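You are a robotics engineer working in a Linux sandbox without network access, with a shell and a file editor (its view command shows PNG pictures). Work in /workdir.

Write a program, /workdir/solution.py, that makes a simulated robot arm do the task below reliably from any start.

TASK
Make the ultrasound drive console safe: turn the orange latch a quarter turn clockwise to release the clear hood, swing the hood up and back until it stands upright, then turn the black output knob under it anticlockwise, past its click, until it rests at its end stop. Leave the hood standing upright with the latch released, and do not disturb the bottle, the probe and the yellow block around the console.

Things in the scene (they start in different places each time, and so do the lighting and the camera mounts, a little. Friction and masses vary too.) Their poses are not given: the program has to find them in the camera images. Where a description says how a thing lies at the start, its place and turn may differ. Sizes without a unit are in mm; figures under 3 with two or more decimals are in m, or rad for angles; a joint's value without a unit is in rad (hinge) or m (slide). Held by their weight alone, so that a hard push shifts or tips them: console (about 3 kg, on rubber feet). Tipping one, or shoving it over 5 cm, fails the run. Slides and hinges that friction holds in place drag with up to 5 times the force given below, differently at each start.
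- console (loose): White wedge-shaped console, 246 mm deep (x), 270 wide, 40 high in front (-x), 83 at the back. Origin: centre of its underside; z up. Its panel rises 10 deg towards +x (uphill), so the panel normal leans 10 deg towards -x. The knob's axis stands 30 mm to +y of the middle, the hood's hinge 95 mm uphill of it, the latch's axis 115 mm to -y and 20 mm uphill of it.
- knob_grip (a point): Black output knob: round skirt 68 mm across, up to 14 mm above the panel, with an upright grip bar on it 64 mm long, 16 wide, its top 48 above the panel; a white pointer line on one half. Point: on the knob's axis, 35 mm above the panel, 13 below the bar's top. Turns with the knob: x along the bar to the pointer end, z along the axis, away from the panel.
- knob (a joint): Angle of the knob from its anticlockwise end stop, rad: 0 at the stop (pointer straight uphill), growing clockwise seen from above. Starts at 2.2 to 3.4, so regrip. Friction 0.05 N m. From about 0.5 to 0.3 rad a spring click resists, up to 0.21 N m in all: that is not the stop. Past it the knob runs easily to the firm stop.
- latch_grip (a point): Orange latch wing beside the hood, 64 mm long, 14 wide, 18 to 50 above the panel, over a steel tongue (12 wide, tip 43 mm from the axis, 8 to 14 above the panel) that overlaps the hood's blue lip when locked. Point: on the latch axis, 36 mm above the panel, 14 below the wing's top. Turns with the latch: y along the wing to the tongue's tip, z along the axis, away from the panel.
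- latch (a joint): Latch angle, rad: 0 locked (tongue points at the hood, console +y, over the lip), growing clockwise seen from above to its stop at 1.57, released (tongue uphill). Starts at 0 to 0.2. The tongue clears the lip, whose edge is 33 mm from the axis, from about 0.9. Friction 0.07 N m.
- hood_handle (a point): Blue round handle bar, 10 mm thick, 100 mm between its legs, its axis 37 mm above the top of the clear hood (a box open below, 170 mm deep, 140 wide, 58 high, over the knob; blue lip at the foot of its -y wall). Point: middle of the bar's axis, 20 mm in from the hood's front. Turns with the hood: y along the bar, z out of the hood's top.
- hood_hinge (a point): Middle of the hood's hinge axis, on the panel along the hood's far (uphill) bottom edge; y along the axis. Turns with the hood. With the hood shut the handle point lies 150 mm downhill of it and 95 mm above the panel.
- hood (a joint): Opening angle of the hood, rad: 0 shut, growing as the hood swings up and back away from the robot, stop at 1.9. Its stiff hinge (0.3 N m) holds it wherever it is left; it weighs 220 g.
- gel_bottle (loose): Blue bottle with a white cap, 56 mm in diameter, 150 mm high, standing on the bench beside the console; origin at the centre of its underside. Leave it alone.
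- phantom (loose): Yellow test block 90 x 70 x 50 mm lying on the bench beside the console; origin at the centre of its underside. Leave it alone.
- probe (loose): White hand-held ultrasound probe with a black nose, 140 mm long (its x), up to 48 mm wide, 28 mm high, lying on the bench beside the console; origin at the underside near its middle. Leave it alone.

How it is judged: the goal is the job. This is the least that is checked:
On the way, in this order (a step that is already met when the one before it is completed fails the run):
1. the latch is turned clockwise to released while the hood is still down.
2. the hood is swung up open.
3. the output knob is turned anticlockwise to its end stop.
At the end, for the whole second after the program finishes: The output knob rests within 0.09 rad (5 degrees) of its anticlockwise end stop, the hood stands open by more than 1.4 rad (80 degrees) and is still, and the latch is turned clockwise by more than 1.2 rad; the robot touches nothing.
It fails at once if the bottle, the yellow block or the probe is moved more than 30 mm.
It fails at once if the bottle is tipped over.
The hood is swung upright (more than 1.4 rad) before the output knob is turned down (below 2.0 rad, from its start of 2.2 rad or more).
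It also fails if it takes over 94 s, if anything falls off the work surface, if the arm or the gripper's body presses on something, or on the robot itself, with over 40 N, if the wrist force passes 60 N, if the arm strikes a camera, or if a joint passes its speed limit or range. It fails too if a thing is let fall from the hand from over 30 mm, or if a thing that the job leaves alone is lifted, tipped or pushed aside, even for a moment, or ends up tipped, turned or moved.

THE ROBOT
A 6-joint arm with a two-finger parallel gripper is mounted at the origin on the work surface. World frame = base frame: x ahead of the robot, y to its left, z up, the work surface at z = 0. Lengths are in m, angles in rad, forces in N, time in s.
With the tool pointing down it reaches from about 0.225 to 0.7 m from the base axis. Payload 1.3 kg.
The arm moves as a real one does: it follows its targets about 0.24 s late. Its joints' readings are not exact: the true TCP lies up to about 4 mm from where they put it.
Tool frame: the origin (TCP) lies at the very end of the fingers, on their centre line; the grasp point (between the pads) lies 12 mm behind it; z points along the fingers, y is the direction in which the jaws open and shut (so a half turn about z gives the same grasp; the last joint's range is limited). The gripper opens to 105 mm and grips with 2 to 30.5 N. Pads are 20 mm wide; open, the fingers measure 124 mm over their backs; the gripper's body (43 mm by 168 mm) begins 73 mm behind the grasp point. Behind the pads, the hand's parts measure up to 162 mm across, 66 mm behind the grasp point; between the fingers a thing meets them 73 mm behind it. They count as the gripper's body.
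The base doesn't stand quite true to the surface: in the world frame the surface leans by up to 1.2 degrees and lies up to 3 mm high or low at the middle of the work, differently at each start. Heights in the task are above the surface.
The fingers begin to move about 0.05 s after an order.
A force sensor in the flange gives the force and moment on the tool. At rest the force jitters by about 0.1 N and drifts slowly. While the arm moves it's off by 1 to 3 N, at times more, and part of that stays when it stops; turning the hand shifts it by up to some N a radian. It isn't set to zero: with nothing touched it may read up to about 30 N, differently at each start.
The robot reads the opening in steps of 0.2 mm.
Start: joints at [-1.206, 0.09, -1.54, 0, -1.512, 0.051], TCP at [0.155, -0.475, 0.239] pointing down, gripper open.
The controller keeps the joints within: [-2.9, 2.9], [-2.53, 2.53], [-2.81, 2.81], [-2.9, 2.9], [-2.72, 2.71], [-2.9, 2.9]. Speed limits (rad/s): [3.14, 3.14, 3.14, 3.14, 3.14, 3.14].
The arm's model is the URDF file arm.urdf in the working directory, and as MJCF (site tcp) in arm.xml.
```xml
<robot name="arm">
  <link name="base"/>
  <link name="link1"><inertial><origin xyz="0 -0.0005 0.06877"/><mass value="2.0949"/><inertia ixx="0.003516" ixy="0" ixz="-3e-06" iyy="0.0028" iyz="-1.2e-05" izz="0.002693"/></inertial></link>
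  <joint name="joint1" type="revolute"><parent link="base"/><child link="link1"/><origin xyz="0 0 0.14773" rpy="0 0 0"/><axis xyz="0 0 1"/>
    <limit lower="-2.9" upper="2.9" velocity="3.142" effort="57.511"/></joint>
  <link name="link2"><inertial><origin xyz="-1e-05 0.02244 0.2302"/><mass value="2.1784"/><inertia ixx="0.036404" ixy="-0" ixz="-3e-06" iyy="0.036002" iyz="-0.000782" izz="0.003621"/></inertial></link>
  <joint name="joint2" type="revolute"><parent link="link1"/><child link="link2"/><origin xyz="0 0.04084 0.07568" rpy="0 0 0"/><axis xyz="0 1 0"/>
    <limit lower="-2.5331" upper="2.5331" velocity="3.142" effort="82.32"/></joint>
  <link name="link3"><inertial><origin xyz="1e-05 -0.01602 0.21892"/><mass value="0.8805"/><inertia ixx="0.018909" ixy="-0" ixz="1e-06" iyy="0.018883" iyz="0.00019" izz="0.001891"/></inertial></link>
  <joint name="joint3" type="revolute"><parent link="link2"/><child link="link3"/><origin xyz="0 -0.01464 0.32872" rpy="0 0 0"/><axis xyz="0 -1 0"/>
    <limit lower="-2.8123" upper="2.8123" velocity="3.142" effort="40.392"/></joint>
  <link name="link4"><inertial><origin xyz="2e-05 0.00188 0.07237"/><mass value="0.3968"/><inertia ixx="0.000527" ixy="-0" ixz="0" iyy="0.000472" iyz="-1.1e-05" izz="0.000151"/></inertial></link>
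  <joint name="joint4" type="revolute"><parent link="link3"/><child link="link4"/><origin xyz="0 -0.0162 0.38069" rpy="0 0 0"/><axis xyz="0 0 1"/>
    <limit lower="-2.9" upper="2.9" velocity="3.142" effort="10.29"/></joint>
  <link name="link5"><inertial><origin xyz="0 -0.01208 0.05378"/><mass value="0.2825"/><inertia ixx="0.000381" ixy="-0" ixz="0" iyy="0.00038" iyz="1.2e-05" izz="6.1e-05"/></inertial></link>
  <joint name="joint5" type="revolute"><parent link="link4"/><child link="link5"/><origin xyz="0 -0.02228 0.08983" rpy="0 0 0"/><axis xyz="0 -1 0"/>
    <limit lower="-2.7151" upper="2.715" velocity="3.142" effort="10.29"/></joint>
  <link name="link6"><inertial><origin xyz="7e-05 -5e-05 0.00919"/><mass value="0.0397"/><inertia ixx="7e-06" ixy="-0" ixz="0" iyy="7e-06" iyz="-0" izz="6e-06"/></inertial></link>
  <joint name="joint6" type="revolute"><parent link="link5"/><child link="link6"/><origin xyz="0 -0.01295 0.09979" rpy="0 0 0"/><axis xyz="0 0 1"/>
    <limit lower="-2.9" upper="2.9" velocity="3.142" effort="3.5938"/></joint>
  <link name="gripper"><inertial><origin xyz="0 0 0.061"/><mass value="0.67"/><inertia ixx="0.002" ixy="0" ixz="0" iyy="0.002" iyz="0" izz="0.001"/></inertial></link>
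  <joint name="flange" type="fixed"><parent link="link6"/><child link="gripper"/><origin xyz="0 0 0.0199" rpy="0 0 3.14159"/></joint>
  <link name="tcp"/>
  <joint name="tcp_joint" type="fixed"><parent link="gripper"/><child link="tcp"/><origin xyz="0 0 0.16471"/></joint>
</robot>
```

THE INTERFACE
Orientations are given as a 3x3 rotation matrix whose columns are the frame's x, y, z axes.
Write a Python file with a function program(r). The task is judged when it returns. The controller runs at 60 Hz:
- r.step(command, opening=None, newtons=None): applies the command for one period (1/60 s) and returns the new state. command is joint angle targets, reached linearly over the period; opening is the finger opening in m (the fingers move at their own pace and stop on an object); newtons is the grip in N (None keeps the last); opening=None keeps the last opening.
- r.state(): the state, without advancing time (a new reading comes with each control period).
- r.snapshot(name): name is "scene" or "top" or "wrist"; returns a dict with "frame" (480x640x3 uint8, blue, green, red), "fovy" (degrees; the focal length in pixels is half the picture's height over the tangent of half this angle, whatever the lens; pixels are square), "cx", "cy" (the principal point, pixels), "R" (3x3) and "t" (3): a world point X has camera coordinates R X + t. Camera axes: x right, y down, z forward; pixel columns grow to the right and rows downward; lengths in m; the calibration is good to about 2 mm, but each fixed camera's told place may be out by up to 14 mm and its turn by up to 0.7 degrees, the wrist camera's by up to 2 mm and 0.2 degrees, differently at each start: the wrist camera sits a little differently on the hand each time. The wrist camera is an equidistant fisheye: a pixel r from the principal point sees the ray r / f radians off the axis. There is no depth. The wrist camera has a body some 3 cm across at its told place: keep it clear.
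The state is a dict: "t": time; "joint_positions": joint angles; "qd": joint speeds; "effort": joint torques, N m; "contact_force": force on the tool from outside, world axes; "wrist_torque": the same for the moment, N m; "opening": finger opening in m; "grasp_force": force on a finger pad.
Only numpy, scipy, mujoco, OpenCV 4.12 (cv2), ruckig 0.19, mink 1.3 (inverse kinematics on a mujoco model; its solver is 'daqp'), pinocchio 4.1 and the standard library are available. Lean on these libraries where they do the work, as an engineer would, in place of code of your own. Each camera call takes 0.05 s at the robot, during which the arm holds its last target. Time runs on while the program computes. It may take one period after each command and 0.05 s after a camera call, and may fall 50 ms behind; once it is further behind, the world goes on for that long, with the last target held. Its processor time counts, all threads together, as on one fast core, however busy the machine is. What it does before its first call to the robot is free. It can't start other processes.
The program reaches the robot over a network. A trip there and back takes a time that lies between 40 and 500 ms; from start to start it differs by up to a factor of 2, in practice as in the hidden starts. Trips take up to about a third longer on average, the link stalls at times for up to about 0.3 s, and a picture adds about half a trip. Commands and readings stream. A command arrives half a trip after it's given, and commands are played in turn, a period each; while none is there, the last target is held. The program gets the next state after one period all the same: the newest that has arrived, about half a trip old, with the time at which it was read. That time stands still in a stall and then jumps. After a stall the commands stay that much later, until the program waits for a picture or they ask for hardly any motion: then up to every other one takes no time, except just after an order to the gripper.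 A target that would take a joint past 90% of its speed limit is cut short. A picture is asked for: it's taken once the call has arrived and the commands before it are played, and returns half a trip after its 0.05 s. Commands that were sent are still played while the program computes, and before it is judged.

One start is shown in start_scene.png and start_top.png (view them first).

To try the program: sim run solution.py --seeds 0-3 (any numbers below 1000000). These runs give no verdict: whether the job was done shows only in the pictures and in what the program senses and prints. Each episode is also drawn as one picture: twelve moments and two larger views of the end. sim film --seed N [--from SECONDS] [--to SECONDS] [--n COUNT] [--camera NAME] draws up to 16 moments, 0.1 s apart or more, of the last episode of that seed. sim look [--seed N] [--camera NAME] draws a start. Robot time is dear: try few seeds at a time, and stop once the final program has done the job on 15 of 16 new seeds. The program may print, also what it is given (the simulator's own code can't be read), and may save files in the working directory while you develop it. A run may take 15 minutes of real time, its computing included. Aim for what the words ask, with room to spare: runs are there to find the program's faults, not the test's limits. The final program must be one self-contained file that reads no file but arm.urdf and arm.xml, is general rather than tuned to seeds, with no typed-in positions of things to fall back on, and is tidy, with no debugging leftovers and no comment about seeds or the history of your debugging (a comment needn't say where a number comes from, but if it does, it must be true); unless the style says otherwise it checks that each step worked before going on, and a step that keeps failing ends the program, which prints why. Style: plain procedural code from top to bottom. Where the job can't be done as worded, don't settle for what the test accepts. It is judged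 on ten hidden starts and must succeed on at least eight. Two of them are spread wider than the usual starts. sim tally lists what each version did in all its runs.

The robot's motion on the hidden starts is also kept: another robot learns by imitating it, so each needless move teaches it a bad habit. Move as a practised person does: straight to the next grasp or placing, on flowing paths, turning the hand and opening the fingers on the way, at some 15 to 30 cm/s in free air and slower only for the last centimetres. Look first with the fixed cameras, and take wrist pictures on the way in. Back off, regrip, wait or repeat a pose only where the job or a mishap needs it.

View /workdir/start_scene.png

View /workdir/start_top.png

```bash
cd /workdir; ls -la; cat arm.xml; sim --help; nproc
```

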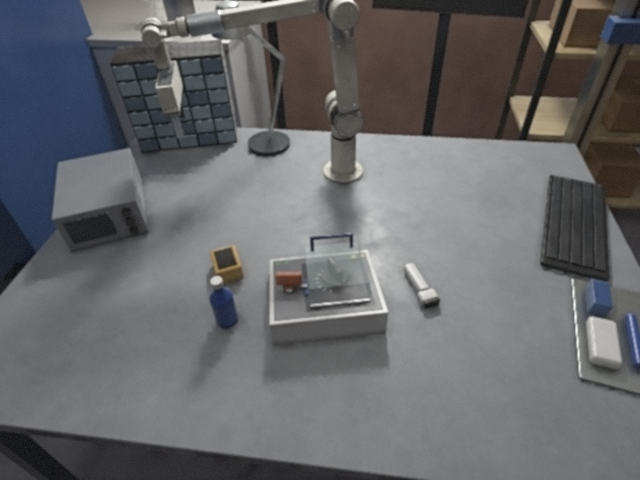

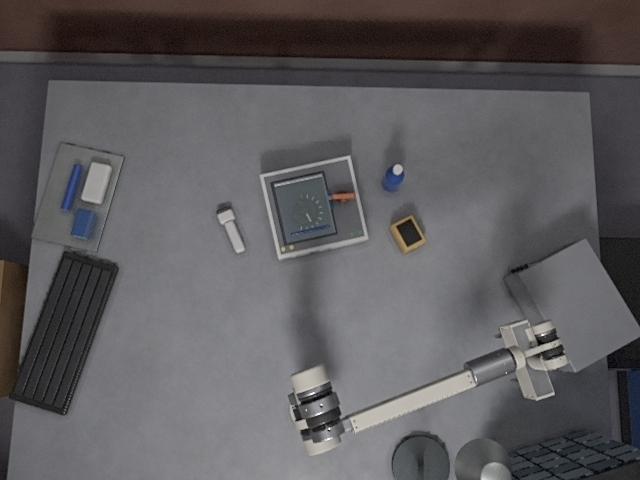

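```text
total 764
drwxr-xr-x  3 agent agent   4096 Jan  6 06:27 .
drwxr-xr-x 23 root  root    4096 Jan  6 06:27 ..
-rw-r--r--  1 agent agent   3019 Jan  1  1970 arm.urdf
-rw-r--r--  1 agent agent   2062 Jan  1  1970 arm.xml
drwxr-xr-x  2 agent agent   4096 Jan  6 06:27 pics
-rw-r--r--  1 agent agent 372811 Jan  1  1970 start_scene.png
-rw-r--r--  1 agent agent 382353 Jan  1  1970 start_top.png
<mujoco model="arm">
  <compiler angle="radian" eulerseq="XYZ"/>
  <worldbody>
    <body name="link1" pos="0 0 0.14773" euler="0 0 0">
      <joint name="joint1" axis="0 0 1" range="-2.9 2.9" armature="0.947"/>
      <inertial pos="0 -0.0005 0.06877" mass="2.0949" fullinertia="0.003516 0.0028 0.002693 0 -3e-06 -1.2e-05"/>
      <body name="link2" pos="0 0.04084 0.07568" euler="0 0 0">
        <joint name="joint2" axis="0 1 0" range="-2.5331 2.5331" armature="1.65"/>
        <inertial pos="-1e-05 0.02244 0.2302" mass="2.1784" fullinertia="0.036404 0.036002 0.003621 -0 -3e-06 -0.000782"/>
        <body name="link3" pos="0 -0.01464 0.32872" euler="0 0 0">
          <joint name="joint3" axis="0 -1 0" range="-2.8123 2.8123" armature="0.633"/>
          <inertial pos="1e-05 -0.01602 0.21892" mass="0.8805" fullinertia="0.018909 0.018883 0.001891 -0 1e-06 0.00019"/>
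          <body name="link4" pos="0 -0.0162 0.38069" euler="0 0 0">
            <joint name="joint4" axis="0 0 1" range="-2.9 2.9" armature="0.0417"/>
            <inertial pos="2e-05 0.00188 0.07237" mass="0.3968" fullinertia="0.000527 0.000472 0.000151 -0 0 -1.1e-05"/>
            <body name="link5" pos="0 -0.02228 0.08983" euler="0 0 0">
              <joint name="joint5" axis="0 -1 0" range="-2.7151 2.715" armature="0.0394"/>
              <inertial pos="0 -0.01208 0.05378" mass="0.2825" fullinertia="0.000381 0.00038 6.1e-05 -0 0 1.2e-05"/>
              <body name="link6" pos="0 -0.01295 0.09979" euler="0 0 0">
                <joint name="joint6" axis="0 0 1" range="-2.9 2.9" armature="0.00648"/>
                <inertial pos="7e-05 -5e-05 0.00919" mass="0.0397" fullinertia="7e-06 7e-06 6e-06 -0 0 -0"/>
                <body name="gripper" pos="0 0 0.0199" euler="0 0 3.14159">
                  <inertial pos="0 0 0.061" mass="0.67" diaginertia="0.002 0.002 0.001"/>
                  <site name="tcp" pos="0 0 0.16471"/>
                </body>
              </body>
            </body>
          </body>
        </body>
      </body>
    </body>
  </worldbody>
</mujoco>usage: sim [-h] {run,look,film,tally} ...

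positional arguments:
  {run,look,film,tally}

options:
  -h, --help            show this help message and exit
4
```

```bash
cd /workdir; for c in run look film tally; do sim $c --help; done; ls pics; python -c "import sys; print(sys.version)"; python -c "import matplotlib; print('mpl')"; for s in 1 2 3; do sim look --seed $s; done
```

```text
usage: sim run [-h] [--seeds SEEDS] [--film] program

positional arguments:
  program

options:
  -h, --help     show this help message and exit
  --seeds SEEDS
  --film
usage: sim look [-h] [--seed SEED] [--camera CAMERA]

options:
  -h, --help       show this help message and exit
  --seed SEED
  --camera CAMERA
usage: sim film [-h] [--seed SEED] [--from START] [--to STOP] [--n N]
                [--camera CAMERA]

options:
  -h, --help       show this help message and exit
  --seed SEED
  --from START
  --to STOP
  --n N
  --camera CAMERA
usage: sim tally [-h] [program]

positional arguments:
  program

options:
  -h, --help  show this help message and exit
3.13.15 (main, Aug  5 2026, 12:25:43) [GCC 15.3.0]
picture: /workdir/pics/look_1.png
picture: /workdir/pics/look_2.png
picture: /workdir/pics/look_3.png
Traceback (most recent call last):
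  File "<string>", line 1, in <module>
    import matplotlib; print('mpl')
    ^^^^^^^^^^^^^^^^^
ModuleNotFoundError: No module named 'matplotlib'
```

View /workdir/pics/look_1.png

View /workdir/pics/look_2.png

View /workdir/pics/look_3.png

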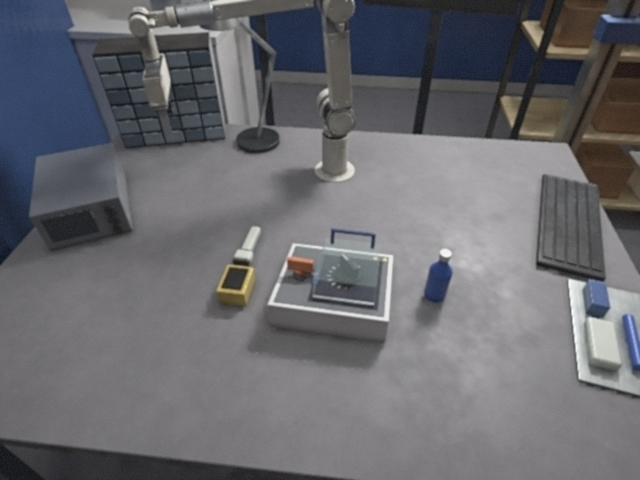

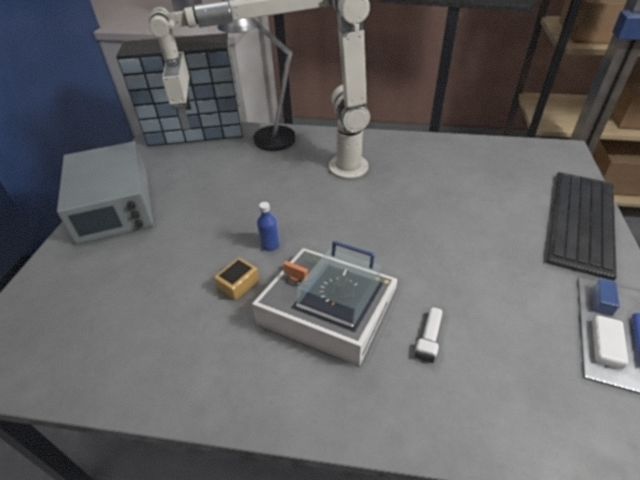

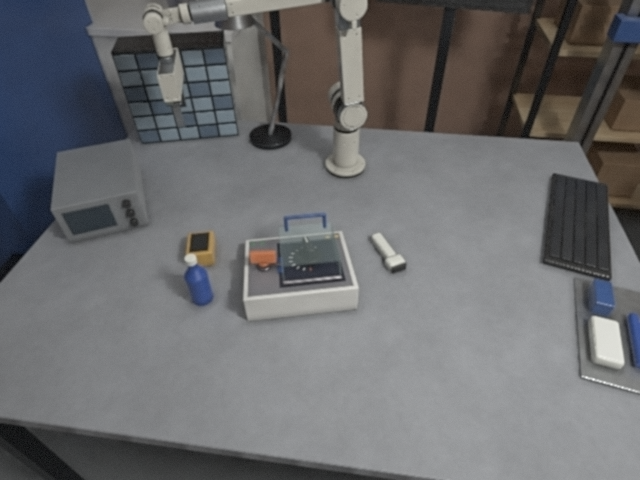

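```bash
cd /workdir; mkdir -p data dev; cat > dev/cap.py <<'E'
import pickle, numpy as np, time, os
def program(r):
    d={'s':r.state()}
    for n in ('top','scene','wrist'):
        d[n]=r.snapshot(n); print(n, r.state()['t'], {k:np.round(v,4).tolist() for k,v in d[n].items() if k!='frame'})
    print(d['s'])
    k=len([f for f in os.listdir('/workdir/data') if f.startswith('cap')])
    pickle.dump(d,open('/workdir/data/cap_%d_%d.pkl'%(k,os.getpid()),'wb'))
E
sim run dev/cap.py --seeds 0-1; ls data pics
```

```text
seed 0: ran (1.68 s)
  peaks (forces smoothed over 0.04 s; joint_speed as a share of its limit): {'wrist_N': 0.03, 'joint_speed': 0.0}
  printed:
    top 0.1083 {'fovy': 46.3565, 'cx': 317.2448, 'cy': 241.0022, 'R': [[-0.013, -0.9999, -0.011], [-0.9839, 0.0147, -0.1781], [0.1783, 0.0085, -0.9839]], 't': [0.0034, 0.4793, 1.5817]}
    scene 0.2333 {'fovy': 57.188, 'cx': 326.5705, 'cy': 238.5513, 'R': [[-0.1406, 0.9898, 0.0231], [0.6893, 0.1146, -0.7154], [-0.7107, -0.0847, -0.6983]], 't': [0.0463, -0.2295, 1.5364]}
    wrist 0.3583 {'fovy': 60.4188, 'cx': 320.3581, 'cy': 239.3286, 'R': [[-0.9508, -0.3099, 0.0012], [-0.2965, 0.9108, 0.2872], [-0.0901, 0.2727, -0.9579]], 't': [-0.0029, 0.4398, 0.5314]}
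    {'t': 0.0, 'joint_positions': array([-1.20549894e+00,  9.09353834e-02, -1.54187688e+00,  1.20430879e-04,
           -1.51149963e+00,  5.04937545e-02]), 'qd': array([ 1.84499298e-03, -1.10620771e-03, -3.36151011e-03, -1.48894983e-03,
           -2.80982243e-03,  3.83923345e-05]), 'effort': array([-3.80898947e-02, -1.16355408e+01,  8.25035090e+00, -3.49205091e-01,
           -1.76887315e-03,  3.15972818e-03]), 'contact_force': array([  7.98396905,  15.50303171, -25.97764619]), 'wrist_torque': array([ 0.51160865, -0.02911247,  0.14050298]), 'grasp_force': 0.0, 'opening': 0.10515200000000001}
seed 1: ran (1.72 s)
  peaks (forces smoothed over 0.04 s; joint_speed as a share of its limit): {'wrist_N': 0.02, 'joint_speed': 0.0}
  printed:
    top 0.1 {'fovy': 46.3565, 'cx': 317.2448, 'cy': 241.0022, 'R': [[-0.0197, -0.9998, -0.0095], [-0.9854, 0.0211, -0.1687], [0.1688, 0.006, -0.9856]], 't': [0.036, 0.4658, 1.6025]}
    scene 0.25 {'fovy': 57.188, 'cx': 326.5705, 'cy': 238.5513, 'R': [[-0.1087, 0.994, 0.0113], [0.6707, 0.0817, -0.7372], [-0.7337, -0.0725, -0.6755]], 't': [0.0272, -0.2421, 1.5146]}
    wrist 0.3917 {'fovy': 60.4188, 'cx': 320.3581, 'cy': 239.3286, 'R': [[-0.9508, -0.3099, 0.0012], [-0.2965, 0.9108, 0.2872], [-0.0901, 0.2727, -0.9579]], 't': [-0.0029, 0.4398, 0.5314]}
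    {'t': 0.0, 'joint_positions': array([-1.20551063e+00,  9.09405167e-02, -1.54187855e+00,  1.08188258e-04,
           -1.51149672e+00,  5.05014832e-02]), 'qd': array([-0.00092775,  0.0005594 , -0.00286748, -0.00027612,  0.00443021,
            0.00281304]), 'effort': array([ 1.53765619e-01, -1.17131703e+01,  8.24348102e+00, -3.21877281e-01,
           -2.06991443e-03,  7.28313327e-03]), 'contact_force': array([  2.35226625, -14.66695249,  -6.69565094]), 'wrist_torque': array([ 0.03963599, -0.00587967,  0.03579827]), 'grasp_force': 0.0, 'opening': 0.10515200000000001}
2 run
data:
cap_0_1086.pkl
cap_1_1085.pkl

pics:
look_1.png
look_2.png
look_3.png
```

```bash
cd /workdir; cat > dev/v.py <<'E'
import pickle,glob,cv2,numpy as np,mujoco
np.set_printoptions(precision=4,suppress=True)
m=mujoco.MjModel.from_xml_path('arm.xml');D=mujoco.MjData(m)
ims=[]
for f in sorted(glob.glob('data/cap*')):
    d=pickle.load(open(f,'rb'))
    D.qpos[:]=d['s']['joint_positions'];mujoco.mj_kinematics(m,D)
    p=D.site_xpos[0];R=D.site_xmat[0].reshape(3,3)
    print(p,R)
    for n in('top','scene','wrist'):
        c=d[n];C=-c['R'].T@c['t'];print(n,C)
    print('cam in tool',R.T@(C-p),R.T@c['R'].T)
    ims.append(np.hstack([d['wrist']['frame'],cv2.resize(d['top']['frame'][130:290,220:433],(640,480),interpolation=cv2.INTER_CUBIC)]))
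cv2.imwrite('pics/a.png',np.vstack(ims))
E
python dev/v.py
```

View /workdir/pics/a.png

```text
[ 0.1546 -0.4748  0.2372] [[ 0.3096 -0.9509 -0.0009]
 [-0.9509 -0.3096  0.0026]
 [-0.0027  0.     -1.    ]]
top [0.1892 0.0166 1.6584]
scene [1.2766 0.1026 0.8443]
wrist [ 0.1755 -0.5464  0.3828]
cam in tool [ 0.0741  0.0023 -0.1458] [[ 0.0003 -0.9587 -0.2846]
 [ 1.     -0.0001  0.0012]
 [-0.0011 -0.2846  0.9587]]
[ 0.1546 -0.4748  0.2372] [[ 0.3096 -0.9509 -0.0009]
 [-0.9509 -0.3096  0.0026]
 [-0.0027  0.     -1.    ]]
top [ 0.1897 -0.0171  1.6417]
scene [1.2566 0.1106 0.9077]
wrist [ 0.1755 -0.5464  0.3828]
cam in tool [ 0.0741  0.0023 -0.1458] [[ 0.0003 -0.9586 -0.2846]
 [ 1.     -0.0001  0.0012]
 [-0.0011 -0.2846  0.9586]]
```

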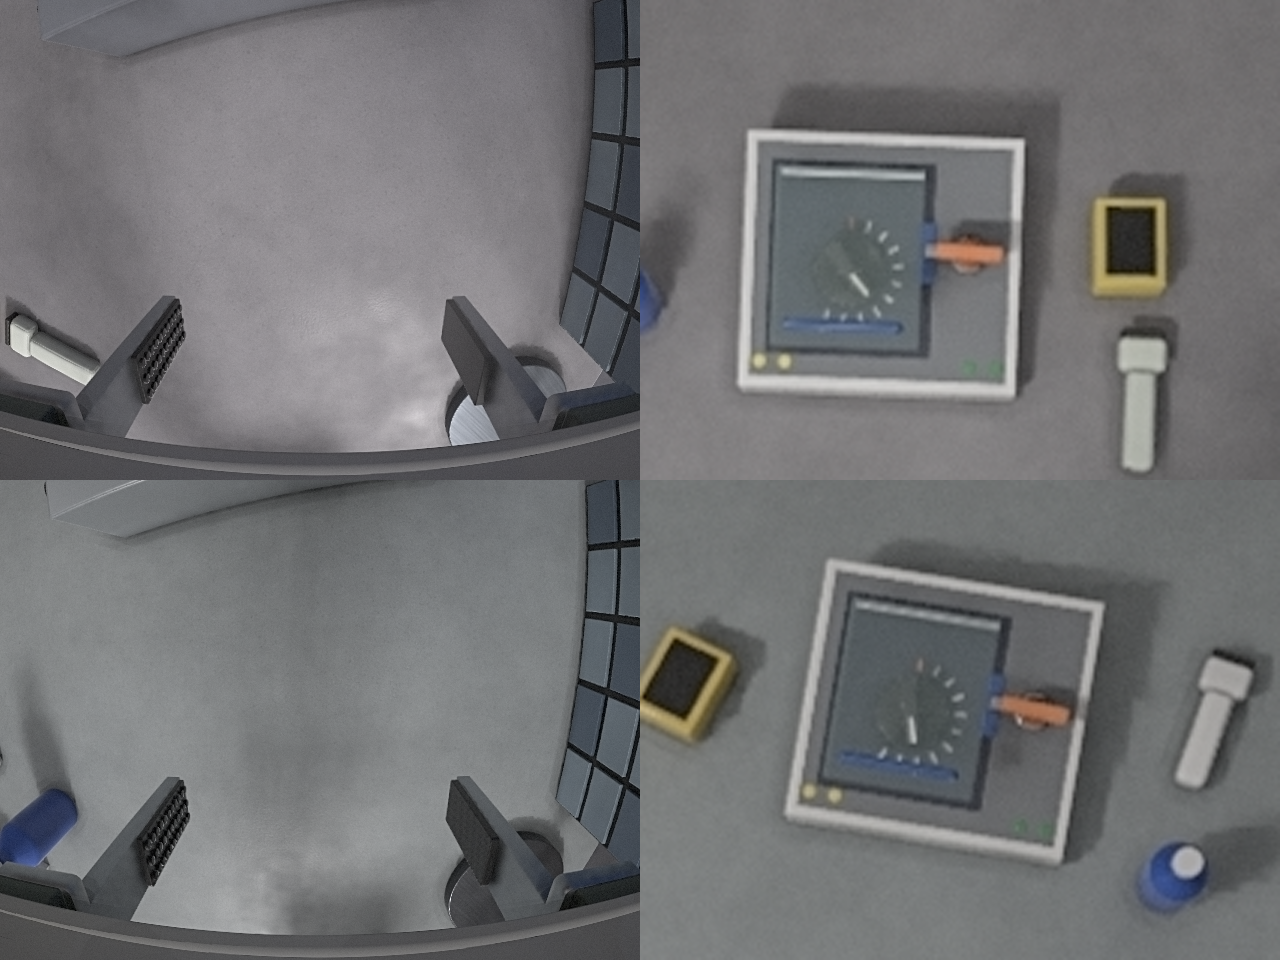

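```bash
cd /workdir; mkdir -p data/look; for s in $(seq 10 33); do o=$(sim look --seed $s --camera top | awk '{print $2}'); mv $o data/look/top_$s.png; done; python - <<'E'
import cv2,numpy as np,glob
ims=[cv2.imread(f)[100:330,170:470] for f in sorted(glob.glob('data/look/top*'))]
cv2.imwrite('pics/a.png',np.vstack([np.hstack(ims[i:i+6]) for i in range(0,24,6)]))
E
```

View /workdir/pics/a.png

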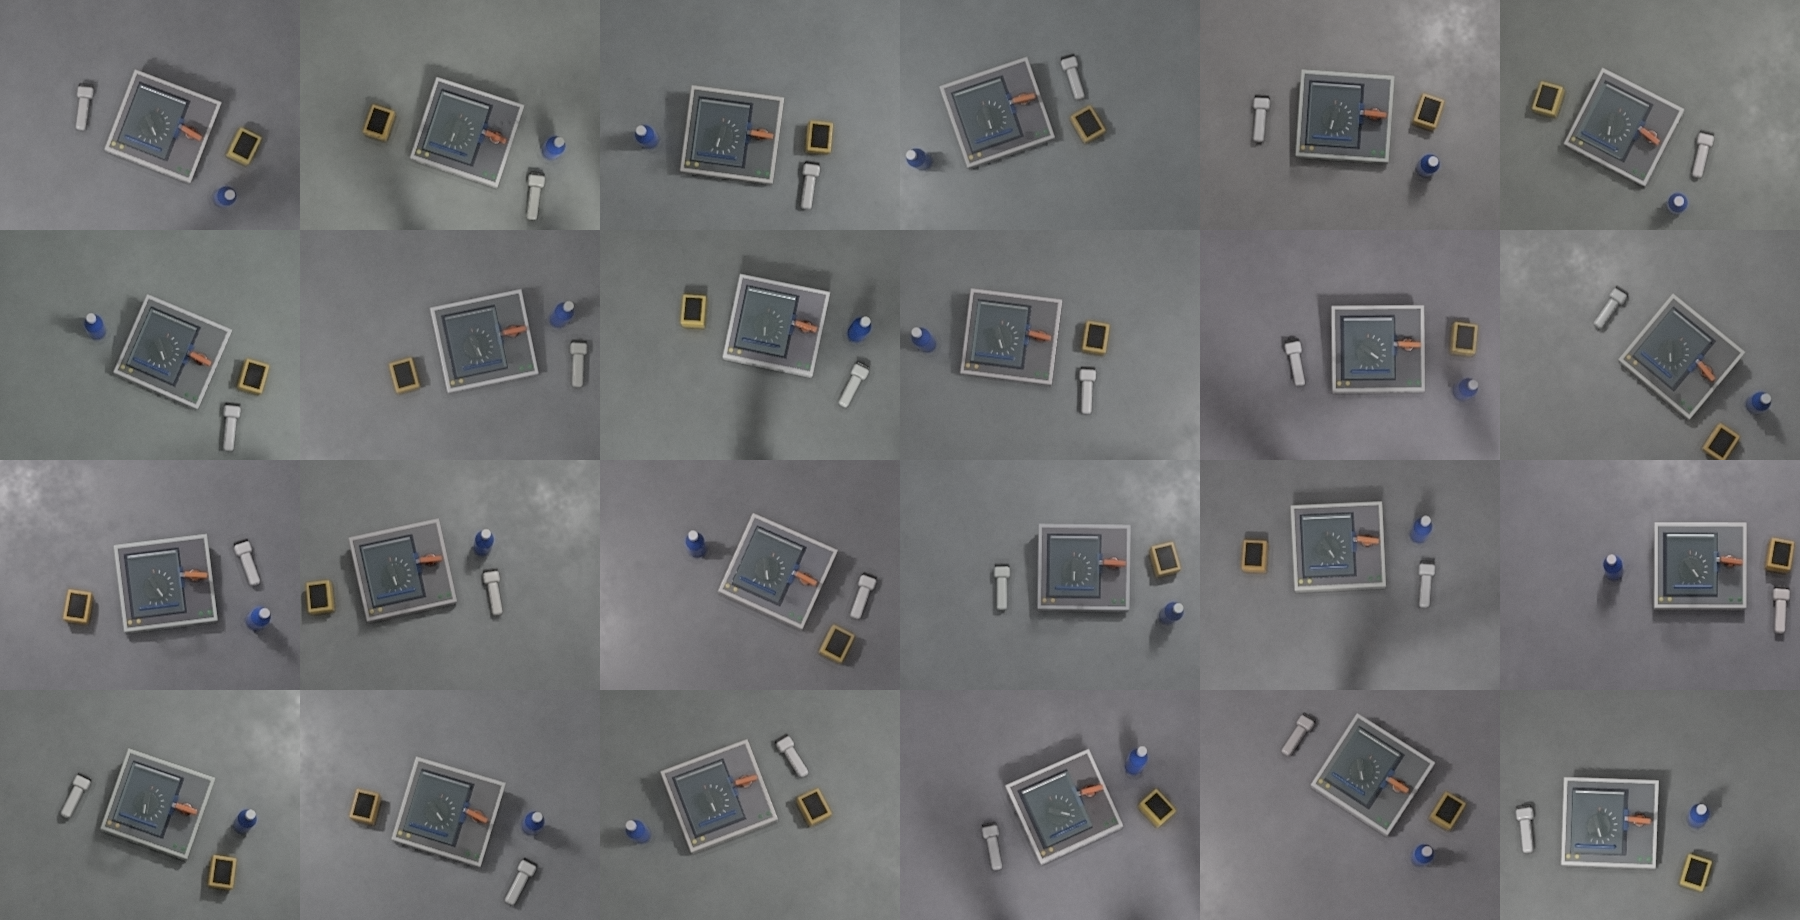

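```bash
cd /workdir; cat > dev/survey.py <<'E'
import pickle, os, numpy as np, cv2, mujoco, mink
from scipy.spatial.transform import Rotation as Rot, Slerp
m=mujoco.MjModel.from_xml_path('arm.xml'); cfg=mink.Configuration(m)
task=mink.FrameTask('tcp','site',1.0,0.3)
def fk(q):
    cfg.update(q); T=cfg.get_transform_frame_to_world('tcp','site').as_matrix(); return T[:3,3].copy(),T[:3,:3].copy()
def ik(p,R,q):
    cfg.update(q); task.set_target(mink.SE3.from_rotation_and_translation(mink.SO3.from_matrix(R),p))
    for _ in range(2): cfg.integrate_inplace(mink.solve_ik(cfg,[task],1.0,'daqp',1e-8),1.0)
    return cfg.q.copy()
def proj(c,X):
    Y=X@c['R'].T+c['t']; f=240/np.tan(np.radians(c['fovy'])/2)
    return Y[...,:2]/Y[...,2:]*f+[c['cx'],c['cy']]
def back(c,px,z):
    f=240/np.tan(np.radians(c['fovy'])/2); d=c['R'].T@np.r_[(px-[c['cx'],c['cy']])/f,1]; C=-c['R'].T@c['t']
    return C+d*(z-C[2])/d[2]
def panel(yaw): return Rot.from_euler('ZY',[yaw,-np.radians(10)]).as_matrix()
def coarse(c):
    im=c['frame']; h=cv2.cvtColor(im,cv2.COLOR_BGR2HSV)
    mask=cv2.inRange(h,(3,110,80),(14,255,255))
    n,lab,st,cen=cv2.connectedComponentsWithStats(mask)
    g=cv2.morphologyEx(im.min(2),cv2.MORPH_TOPHAT,np.ones((9,9),np.uint8))
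    s=np.linspace(-1,1,25);o=np.ones(25)
    rim=np.vstack([np.c_[s*.12,o*.13],np.c_[s*.12,-o*.13],np.c_[o*.12,s*.13],np.c_[-o*.12,s*.13]]);rim=np.c_[rim,np.zeros(100)]
    best=(0,)
    for i in range(1,n):
        if not 30<st[i,4]<400: continue
        L=back(c,cen[i],0.112)
        for yaw in np.radians(np.arange(-90,90,1.)):
            R=panel(yaw);p=L-R@[0.015,-0.085,0.05]
            px=np.clip(np.round(proj(c,rim@R.T+p)).astype(int),0,[639,479])
            sc=g[px[:,1],px[:,0]].mean()
            if sc>best[0]:best=(sc,p,yaw)
    return best
def program(r):
    log=[];pics=[]
    top=r.snapshot('top');scene=r.snapshot('scene')
    sc,P,yaw=coarse(top);print(sc,P,yaw)
    Rp=panel(yaw)
    q=r.state()['joint_positions'].copy();p,R=fk(q)
    def tool(spin,tilt=0): return Rp@Rot.from_euler('y',-tilt).as_matrix()@np.diag([1,-1,-1])@Rot.from_euler('z',spin).as_matrix()
    def go(p1,R1,T,op=None):
        nonlocal q,p,R
        sl=Slerp([0,1],Rot.from_matrix([R,R1]));n=int(T*60)
        for k in range(1,n+1):
            s=k/n;s=s**3*(10-15*s+6*s*s)
            q=ik(p+(p1-p)*s,sl(min(s,1)).as_matrix(),q);log.append((q,r.step(q,op)))
        p,R=p1,R1
    def wait(T,op=None):
        for k in range(int(T*60)): log.append((q,r.step(q,op)))
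    def snap():
        c=r.snapshot('wrist');c['s']=r.state();pics.append(c)
    go(P+Rp@[0.015,-0.085,0.19],tool(-np.pi/2),2.8,0.05);snap();wait(.8);snap()
    go(P+Rp@[0.015,-0.085,0.11],tool(-np.pi/2),1.0);snap();wait(.6);snap()
    go(P+Rp@[0.0,0.0,0.2],tool(0),1.6,0.03);wait(.6);snap()
    go(P+Rp@[-0.06,0.03,0.17],tool(np.pi/2),1.6,0.0);wait(.6);snap()
    go(P+Rp@[-0.13,0.0,0.17],tool(0,0.5),1.8,0.1);wait(.6);snap()
    pickle.dump(dict(top=top,scene=scene,P=P,yaw=yaw,pics=pics,log=log),open('/workdir/data/survey_%.0f.pkl'%(abs(yaw)*1000),'wb'))
E
sim run dev/survey.py --seeds 0-1; ls data pics
```

```text
seed 0: ran (14.53 s)
  peaks (forces smoothed over 0.04 s; joint_speed as a share of its limit): {'wrist_N': 0.41, 'joint_speed': 0.62}
  printed:
    61.56 [ 0.57558484 -0.01631404  0.06015489] -0.20943951023931956
seed 1: ran (14.64 s)
  peaks (forces smoothed over 0.04 s; joint_speed as a share of its limit): {'wrist_N': 0.42, 'joint_speed': 0.61}
  printed:
    84.73 [0.53237513 0.07536415 0.06015489] -0.06981317007977318
seed 0 drawn, picture: /workdir/pics/film_4_0.png
seed 1 drawn, picture: /workdir/pics/film_4_1.png
2 run
data:
cap_0_1086.pkl
cap_1_1085.pkl
look
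survey_209.pkl
survey_70.pkl

pics:
a.png
film_4_0.png
film_4_1.png
look_1.png
look_2.png
look_3.png
```

```bash
cd /workdir; python - <<'E'
import pickle,cv2,numpy as np,sys
sys.path.insert(0,'dev');from survey import *
np.set_printoptions(precision=4,suppress=True,linewidth=160)
d=pickle.load(open('data/survey_209.pkl','rb'))
ims=[c['frame'] for c in d['pics']]
cv2.imwrite('pics/a.png',np.vstack([np.hstack([ims[i] for i in k]) for k in ((0,1,3),(4,5,6))]))
for q,s in d['log'][::15]:
    print('%.2f'%s['t'],(fk(s['joint_positions'])[0]-fk(q)[0])*1000,s['joint_positions']-q,s['contact_force'].round(1),s['wrist_torque'].round(2),'%.4f'%s['opening'])
for c in d['pics']:
    p,R=fk(c['s']['joint_positions']);print(c['s']['t'],R.T@(-c['R'].T@c['t']-p))
E
```

View /workdir/pics/a.png

View /workdir/pics/film_4_0.png

```text
0.25 [-0.0009 -0.      0.0002] [-0.  0.  0.  0. -0.  0.] [  7.8  15.2 -25.9] [ 0.51 -0.03  0.13] 0.1052
0.50 [-2.871  -2.8234 -0.0964] [-0.0077  0.0069  0.0072  0.0005 -0.0019  0.0117] [  8.   15.4 -26. ] [ 0.51 -0.03  0.14] 0.0766
0.72 [-17.13   -16.9329  -0.2042] [-0.0471  0.0399  0.0416  0.0033 -0.0116  0.0668] [  7.4  15.4 -26.1] [ 0.51 -0.    0.14] 0.0506
1.00 [-36.8126 -36.4019  -1.1843] [-0.1059  0.0781  0.0774  0.0065 -0.0212  0.1426] [  6.6  15.3 -26.7] [0.49 0.04 0.13] 0.0501
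1.25 [-58.2058 -58.0353  -1.8241] [-0.1783  0.0999  0.0944  0.0093 -0.0288  0.2178] [  4.3  15.2 -26.3] [0.45 0.09 0.13] 0.0501
1.50 [-74.7138 -75.2947  -2.2443] [-0.241   0.0801  0.0718  0.0107 -0.0338  0.2715] [  2.   15.5 -26.7] [0.42 0.17 0.11] 0.0501
1.75 [-82.6813 -84.2185  -2.4329] [-0.2658  0.0191  0.0154  0.0093 -0.0383  0.3049] [ -1.2  13.4 -27.4] [0.31 0.25 0.09] 0.0501
2.00 [-80.9649 -82.6782  -2.5027] [-0.24   -0.0517 -0.0495  0.0036 -0.0377  0.3189] [ -3.4   8.7 -26.9] [0.17 0.27 0.06] 0.0501
2.25 [-71.1734 -70.1758  -1.3911] [-0.1806 -0.1009 -0.0969 -0.0034 -0.0276  0.2986] [ -3.9   5.  -26.4] [0.03 0.24 0.04] 0.0501
2.50 [-52.4791 -51.1644  -0.2694] [-0.1144 -0.1005 -0.1001 -0.0089 -0.0134  0.2333] [ -3.9   1.4 -27.3] [-0.06  0.15  0.03] 0.0501
2.75 [-30.4837 -28.3946   0.5415] [-0.0577 -0.0685 -0.0696 -0.0074 -0.004   0.1372] [ -1.8  -0.1 -27.8] [-0.11  0.09  0.02] 0.0501
3.00 [-12.0787  -9.4934   0.9999] [-0.0183 -0.0307 -0.0303 -0.0038 -0.0009  0.0488] [ -1.4  -3.1 -26.8] [-0.14  0.05  0.02] 0.0501
3.42 [-0.8534 -0.5969  0.0428] [-0.0011 -0.0021 -0.0022 -0.0004 -0.0001  0.0023] [ -0.9  -2.6 -26.9] [-0.15  0.03  0.03] 0.0501
3.67 [-0.1761 -0.1675 -0.0148] [-0.0003 -0.0004 -0.0004 -0.0001 -0.      0.0003] [ -1.   -2.1 -27.1] [-0.15  0.04  0.01] 0.0501
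3.92 [-0.0369 -0.042  -0.009 ] [-0.0001 -0.0001 -0.0001 -0.     -0.      0.    ] [ -1.1  -2.5 -27.1] [-0.16  0.04  0.01] 0.0501
4.31 [-0.4874  0.0989  2.7908] [ 0.0001 -0.0019  0.0039 -0.     -0.0058 -0.    ] [ -0.9  -2.5 -27.3] [-0.15  0.04  0.02] 0.0501
4.56 [-2.3242  0.7115 26.1198] [ 0.0008 -0.0181  0.0357  0.0001 -0.048  -0.0001] [ -0.3  -1.8 -26.6] [-0.15  0.02  0.01] 0.0501
4.81 [-5.3139  1.6738 37.8158] [ 0.0019 -0.0341  0.0438  0.0002 -0.0755 -0.0002] [ -0.7  -2.9 -26.5] [-0.14  0.03  0.01] 0.0501
5.06 [-3.4408  1.7832 21.3477] [ 0.0024 -0.0222  0.0217  0.0004 -0.0449 -0.0002] [ -0.3  -2.7 -27.2] [-0.14  0.02  0.01] 0.0501
5.43 [-0.137   0.4531  1.8001] [ 0.0006 -0.0018  0.0019  0.0004 -0.0037 -0.0002] [ -0.5  -2.1 -26.8] [-0.15  0.02  0.01] 0.0501
5.69 [0.089  0.1225 0.4389] [ 0.0001 -0.0004  0.0005  0.0004 -0.0004 -0.0002] [ -0.6  -2.3 -26.5] [-0.15  0.02  0.01] 0.0501
6.08 [ 0.0375  0.0247 -0.0173] [-0.0001  0.      0.      0.0004  0.0001 -0.0014] [ -0.5  -2.3 -26.4] [-0.14  0.02  0.01] 0.0501
6.33 [ 0.6935 -5.0197 -4.8185] [-0.0096  0.0075 -0.002   0.0018  0.0097 -0.0926] [ -0.6  -2.4 -26.3] [-0.14  0.03  0.01] 0.0305
6.58 [  1.1395 -18.2381 -20.6733] [-0.0352  0.0294 -0.0112  0.0056  0.0335 -0.3177] [ -1.4  -2.1 -27.2] [-0.16  0.03  0.02] 0.0300
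6.83 [  0.9756 -28.13   -33.3665] [-0.0554  0.0389 -0.0275  0.0089  0.054  -0.5116] [ -1.7  -0.1 -27.5] [-0.13  0.13  0.02] 0.0300
7.08 [  1.846  -29.3723 -34.2596] [-0.0587  0.0331 -0.0359  0.0093  0.0577 -0.5373] [ -3.7   4.1 -27.2] [-0.05  0.27  0.03] 0.0300
7.33 [  1.255  -20.927  -25.9046] [-0.0422  0.0211 -0.0312  0.0066  0.0414 -0.3757] [ -2.7   8.7 -27.9] [0.07 0.37 0.08] 0.0300
7.58 [ -0.1851  -8.755  -14.039 ] [-0.0176  0.0117 -0.0162  0.0026  0.0166 -0.1402] [ -1.9  11.2 -28.5] [0.18 0.39 0.1 ] 0.0300
7.83 [-1.0661 -2.9148 -8.1843] [-0.0056  0.0078 -0.008   0.0006  0.0041 -0.0257] [ -1.5  11.8 -28.2] [0.21 0.39 0.12] 0.0300
8.07 [-0.2688 -0.7658 -2.1064] [-0.0014  0.0021 -0.0019  0.0001  0.0009 -0.0037] [ -1.1  12.5 -28. ] [0.23 0.41 0.13] 0.0300
8.46 [ 0.1264 -0.1721 -0.0437] [-0.0004  0.0006  0.0006  0.0001 -0.0002 -0.0059] [ -1.4  12.1 -27.9] [0.21 0.41 0.13] 0.0290
8.71 [ 3.7897 -3.0465  3.7086] [-0.0066  0.0104  0.0187  0.0012 -0.0072 -0.1242] [ -1.3  11.6 -27.8] [0.22 0.42 0.13] 0.0005
8.96 [11.1008 -8.5036 11.4952] [-0.019   0.0282  0.0533  0.0033 -0.0199 -0.3475] [ -0.3  12.1 -27.5] [0.26 0.41 0.14] 0.0005
9.21 [ 15.6184 -12.3307  15.2466] [-0.0288  0.0397  0.0724  0.0052 -0.0272 -0.5088] [  1.5  13.6 -27.7] [0.37 0.36 0.19] 0.0005
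9.45 [ 15.6236 -12.2068  15.2222] [-0.0301  0.038   0.07    0.0055 -0.0263 -0.5117] [  6.5  15.5 -25.8] [0.49 0.27 0.22] 0.0005
9.71 [10.8131 -7.9911 11.1306] [-0.0206  0.0244  0.0473  0.0038 -0.0179 -0.3437] [  9.7  14.9 -26.2] [0.56 0.15 0.25] 0.0005
9.96 [ 4.76   -2.7299  5.943 ] [-0.0075  0.0086  0.0207  0.0014 -0.0078 -0.1264] [ 11.7  13.6 -25.7] [0.58 0.07 0.25] 0.0005
10.21 [ 1.9036 -0.2806  3.3049] [-0.0012  0.0013  0.0079  0.0003 -0.0026 -0.0232] [ 12.7  13.3 -25.4] [0.59 0.03 0.26] 0.0005
10.46 [ 0.4262 -0.0447  0.7982] [-0.0002  0.0002  0.0018  0.     -0.0007 -0.0033] [ 13.   13.2 -25. ] [0.6  0.02 0.27] 0.0005
10.84 [0.5314 0.0924 0.1672] [-0.0021  0.003   0.0038  0.004  -0.0022  0.0072] [ 13.2  13.3 -24.9] [0.59 0.01 0.27] 0.0082
11.09 [5.5986 0.9939 0.9008] [-0.0227  0.0345  0.0416  0.0425 -0.0233  0.0794] [ 13.   13.2 -25.1] [0.6  0.02 0.27] 0.0627
11.34 [13.707   2.5569  2.1015] [-0.053   0.0958  0.1131  0.1011 -0.0658  0.1948] [ 12.1  14.4 -25.9] [0.65 0.1  0.29] 0.0994
11.59 [19.7213  3.7508  3.0452] [-0.0637  0.1626  0.181   0.1302 -0.1084  0.2942] [  9.9  15.5 -26. ] [0.68 0.29 0.33] 0.0999
11.84 [20.1808  3.8313  3.4152] [-0.039   0.1965  0.1955  0.0965 -0.121   0.3463] [  6.5  14.7 -27.7] [0.63 0.58 0.35] 0.0999
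12.09 [14.8457  2.8871  2.7508] [-0.0028  0.1647  0.1432  0.027  -0.0921  0.3131] [  4.6  14.7 -29.8] [0.5  0.83 0.35] 0.0999
12.34 [6.5963 2.0452 1.2347] [ 0.0098  0.0808  0.0638 -0.0057 -0.0427  0.1695] [  2.1  13.1 -30.7] [0.34 0.98 0.31] 0.0999
12.59 [1.2335 1.6003 0.5392] [ 0.0067  0.0165  0.0129 -0.0047 -0.0096  0.0399] [  1.1  12.4 -31.4] [0.27 1.04 0.29] 0.0999
12.84 [0.2289 0.6713 0.233 ] [ 0.0022  0.0024  0.0021 -0.0012 -0.0014  0.0061] [  1.4  11.9 -31.2] [0.24 1.05 0.29] 0.0999
3.2083 [ 0.0719  0.0013 -0.1463]
4.1417 [ 0.0741  0.0023 -0.1458]
5.275 [ 0.0744  0.0023 -0.1497]
6.0083 [ 0.0741  0.0023 -0.1458]
8.3417 [ 0.0741  0.0023 -0.1455]
10.675 [ 0.0741  0.0022 -0.1459]
13.2083 [ 0.0742  0.0022 -0.1458]
```

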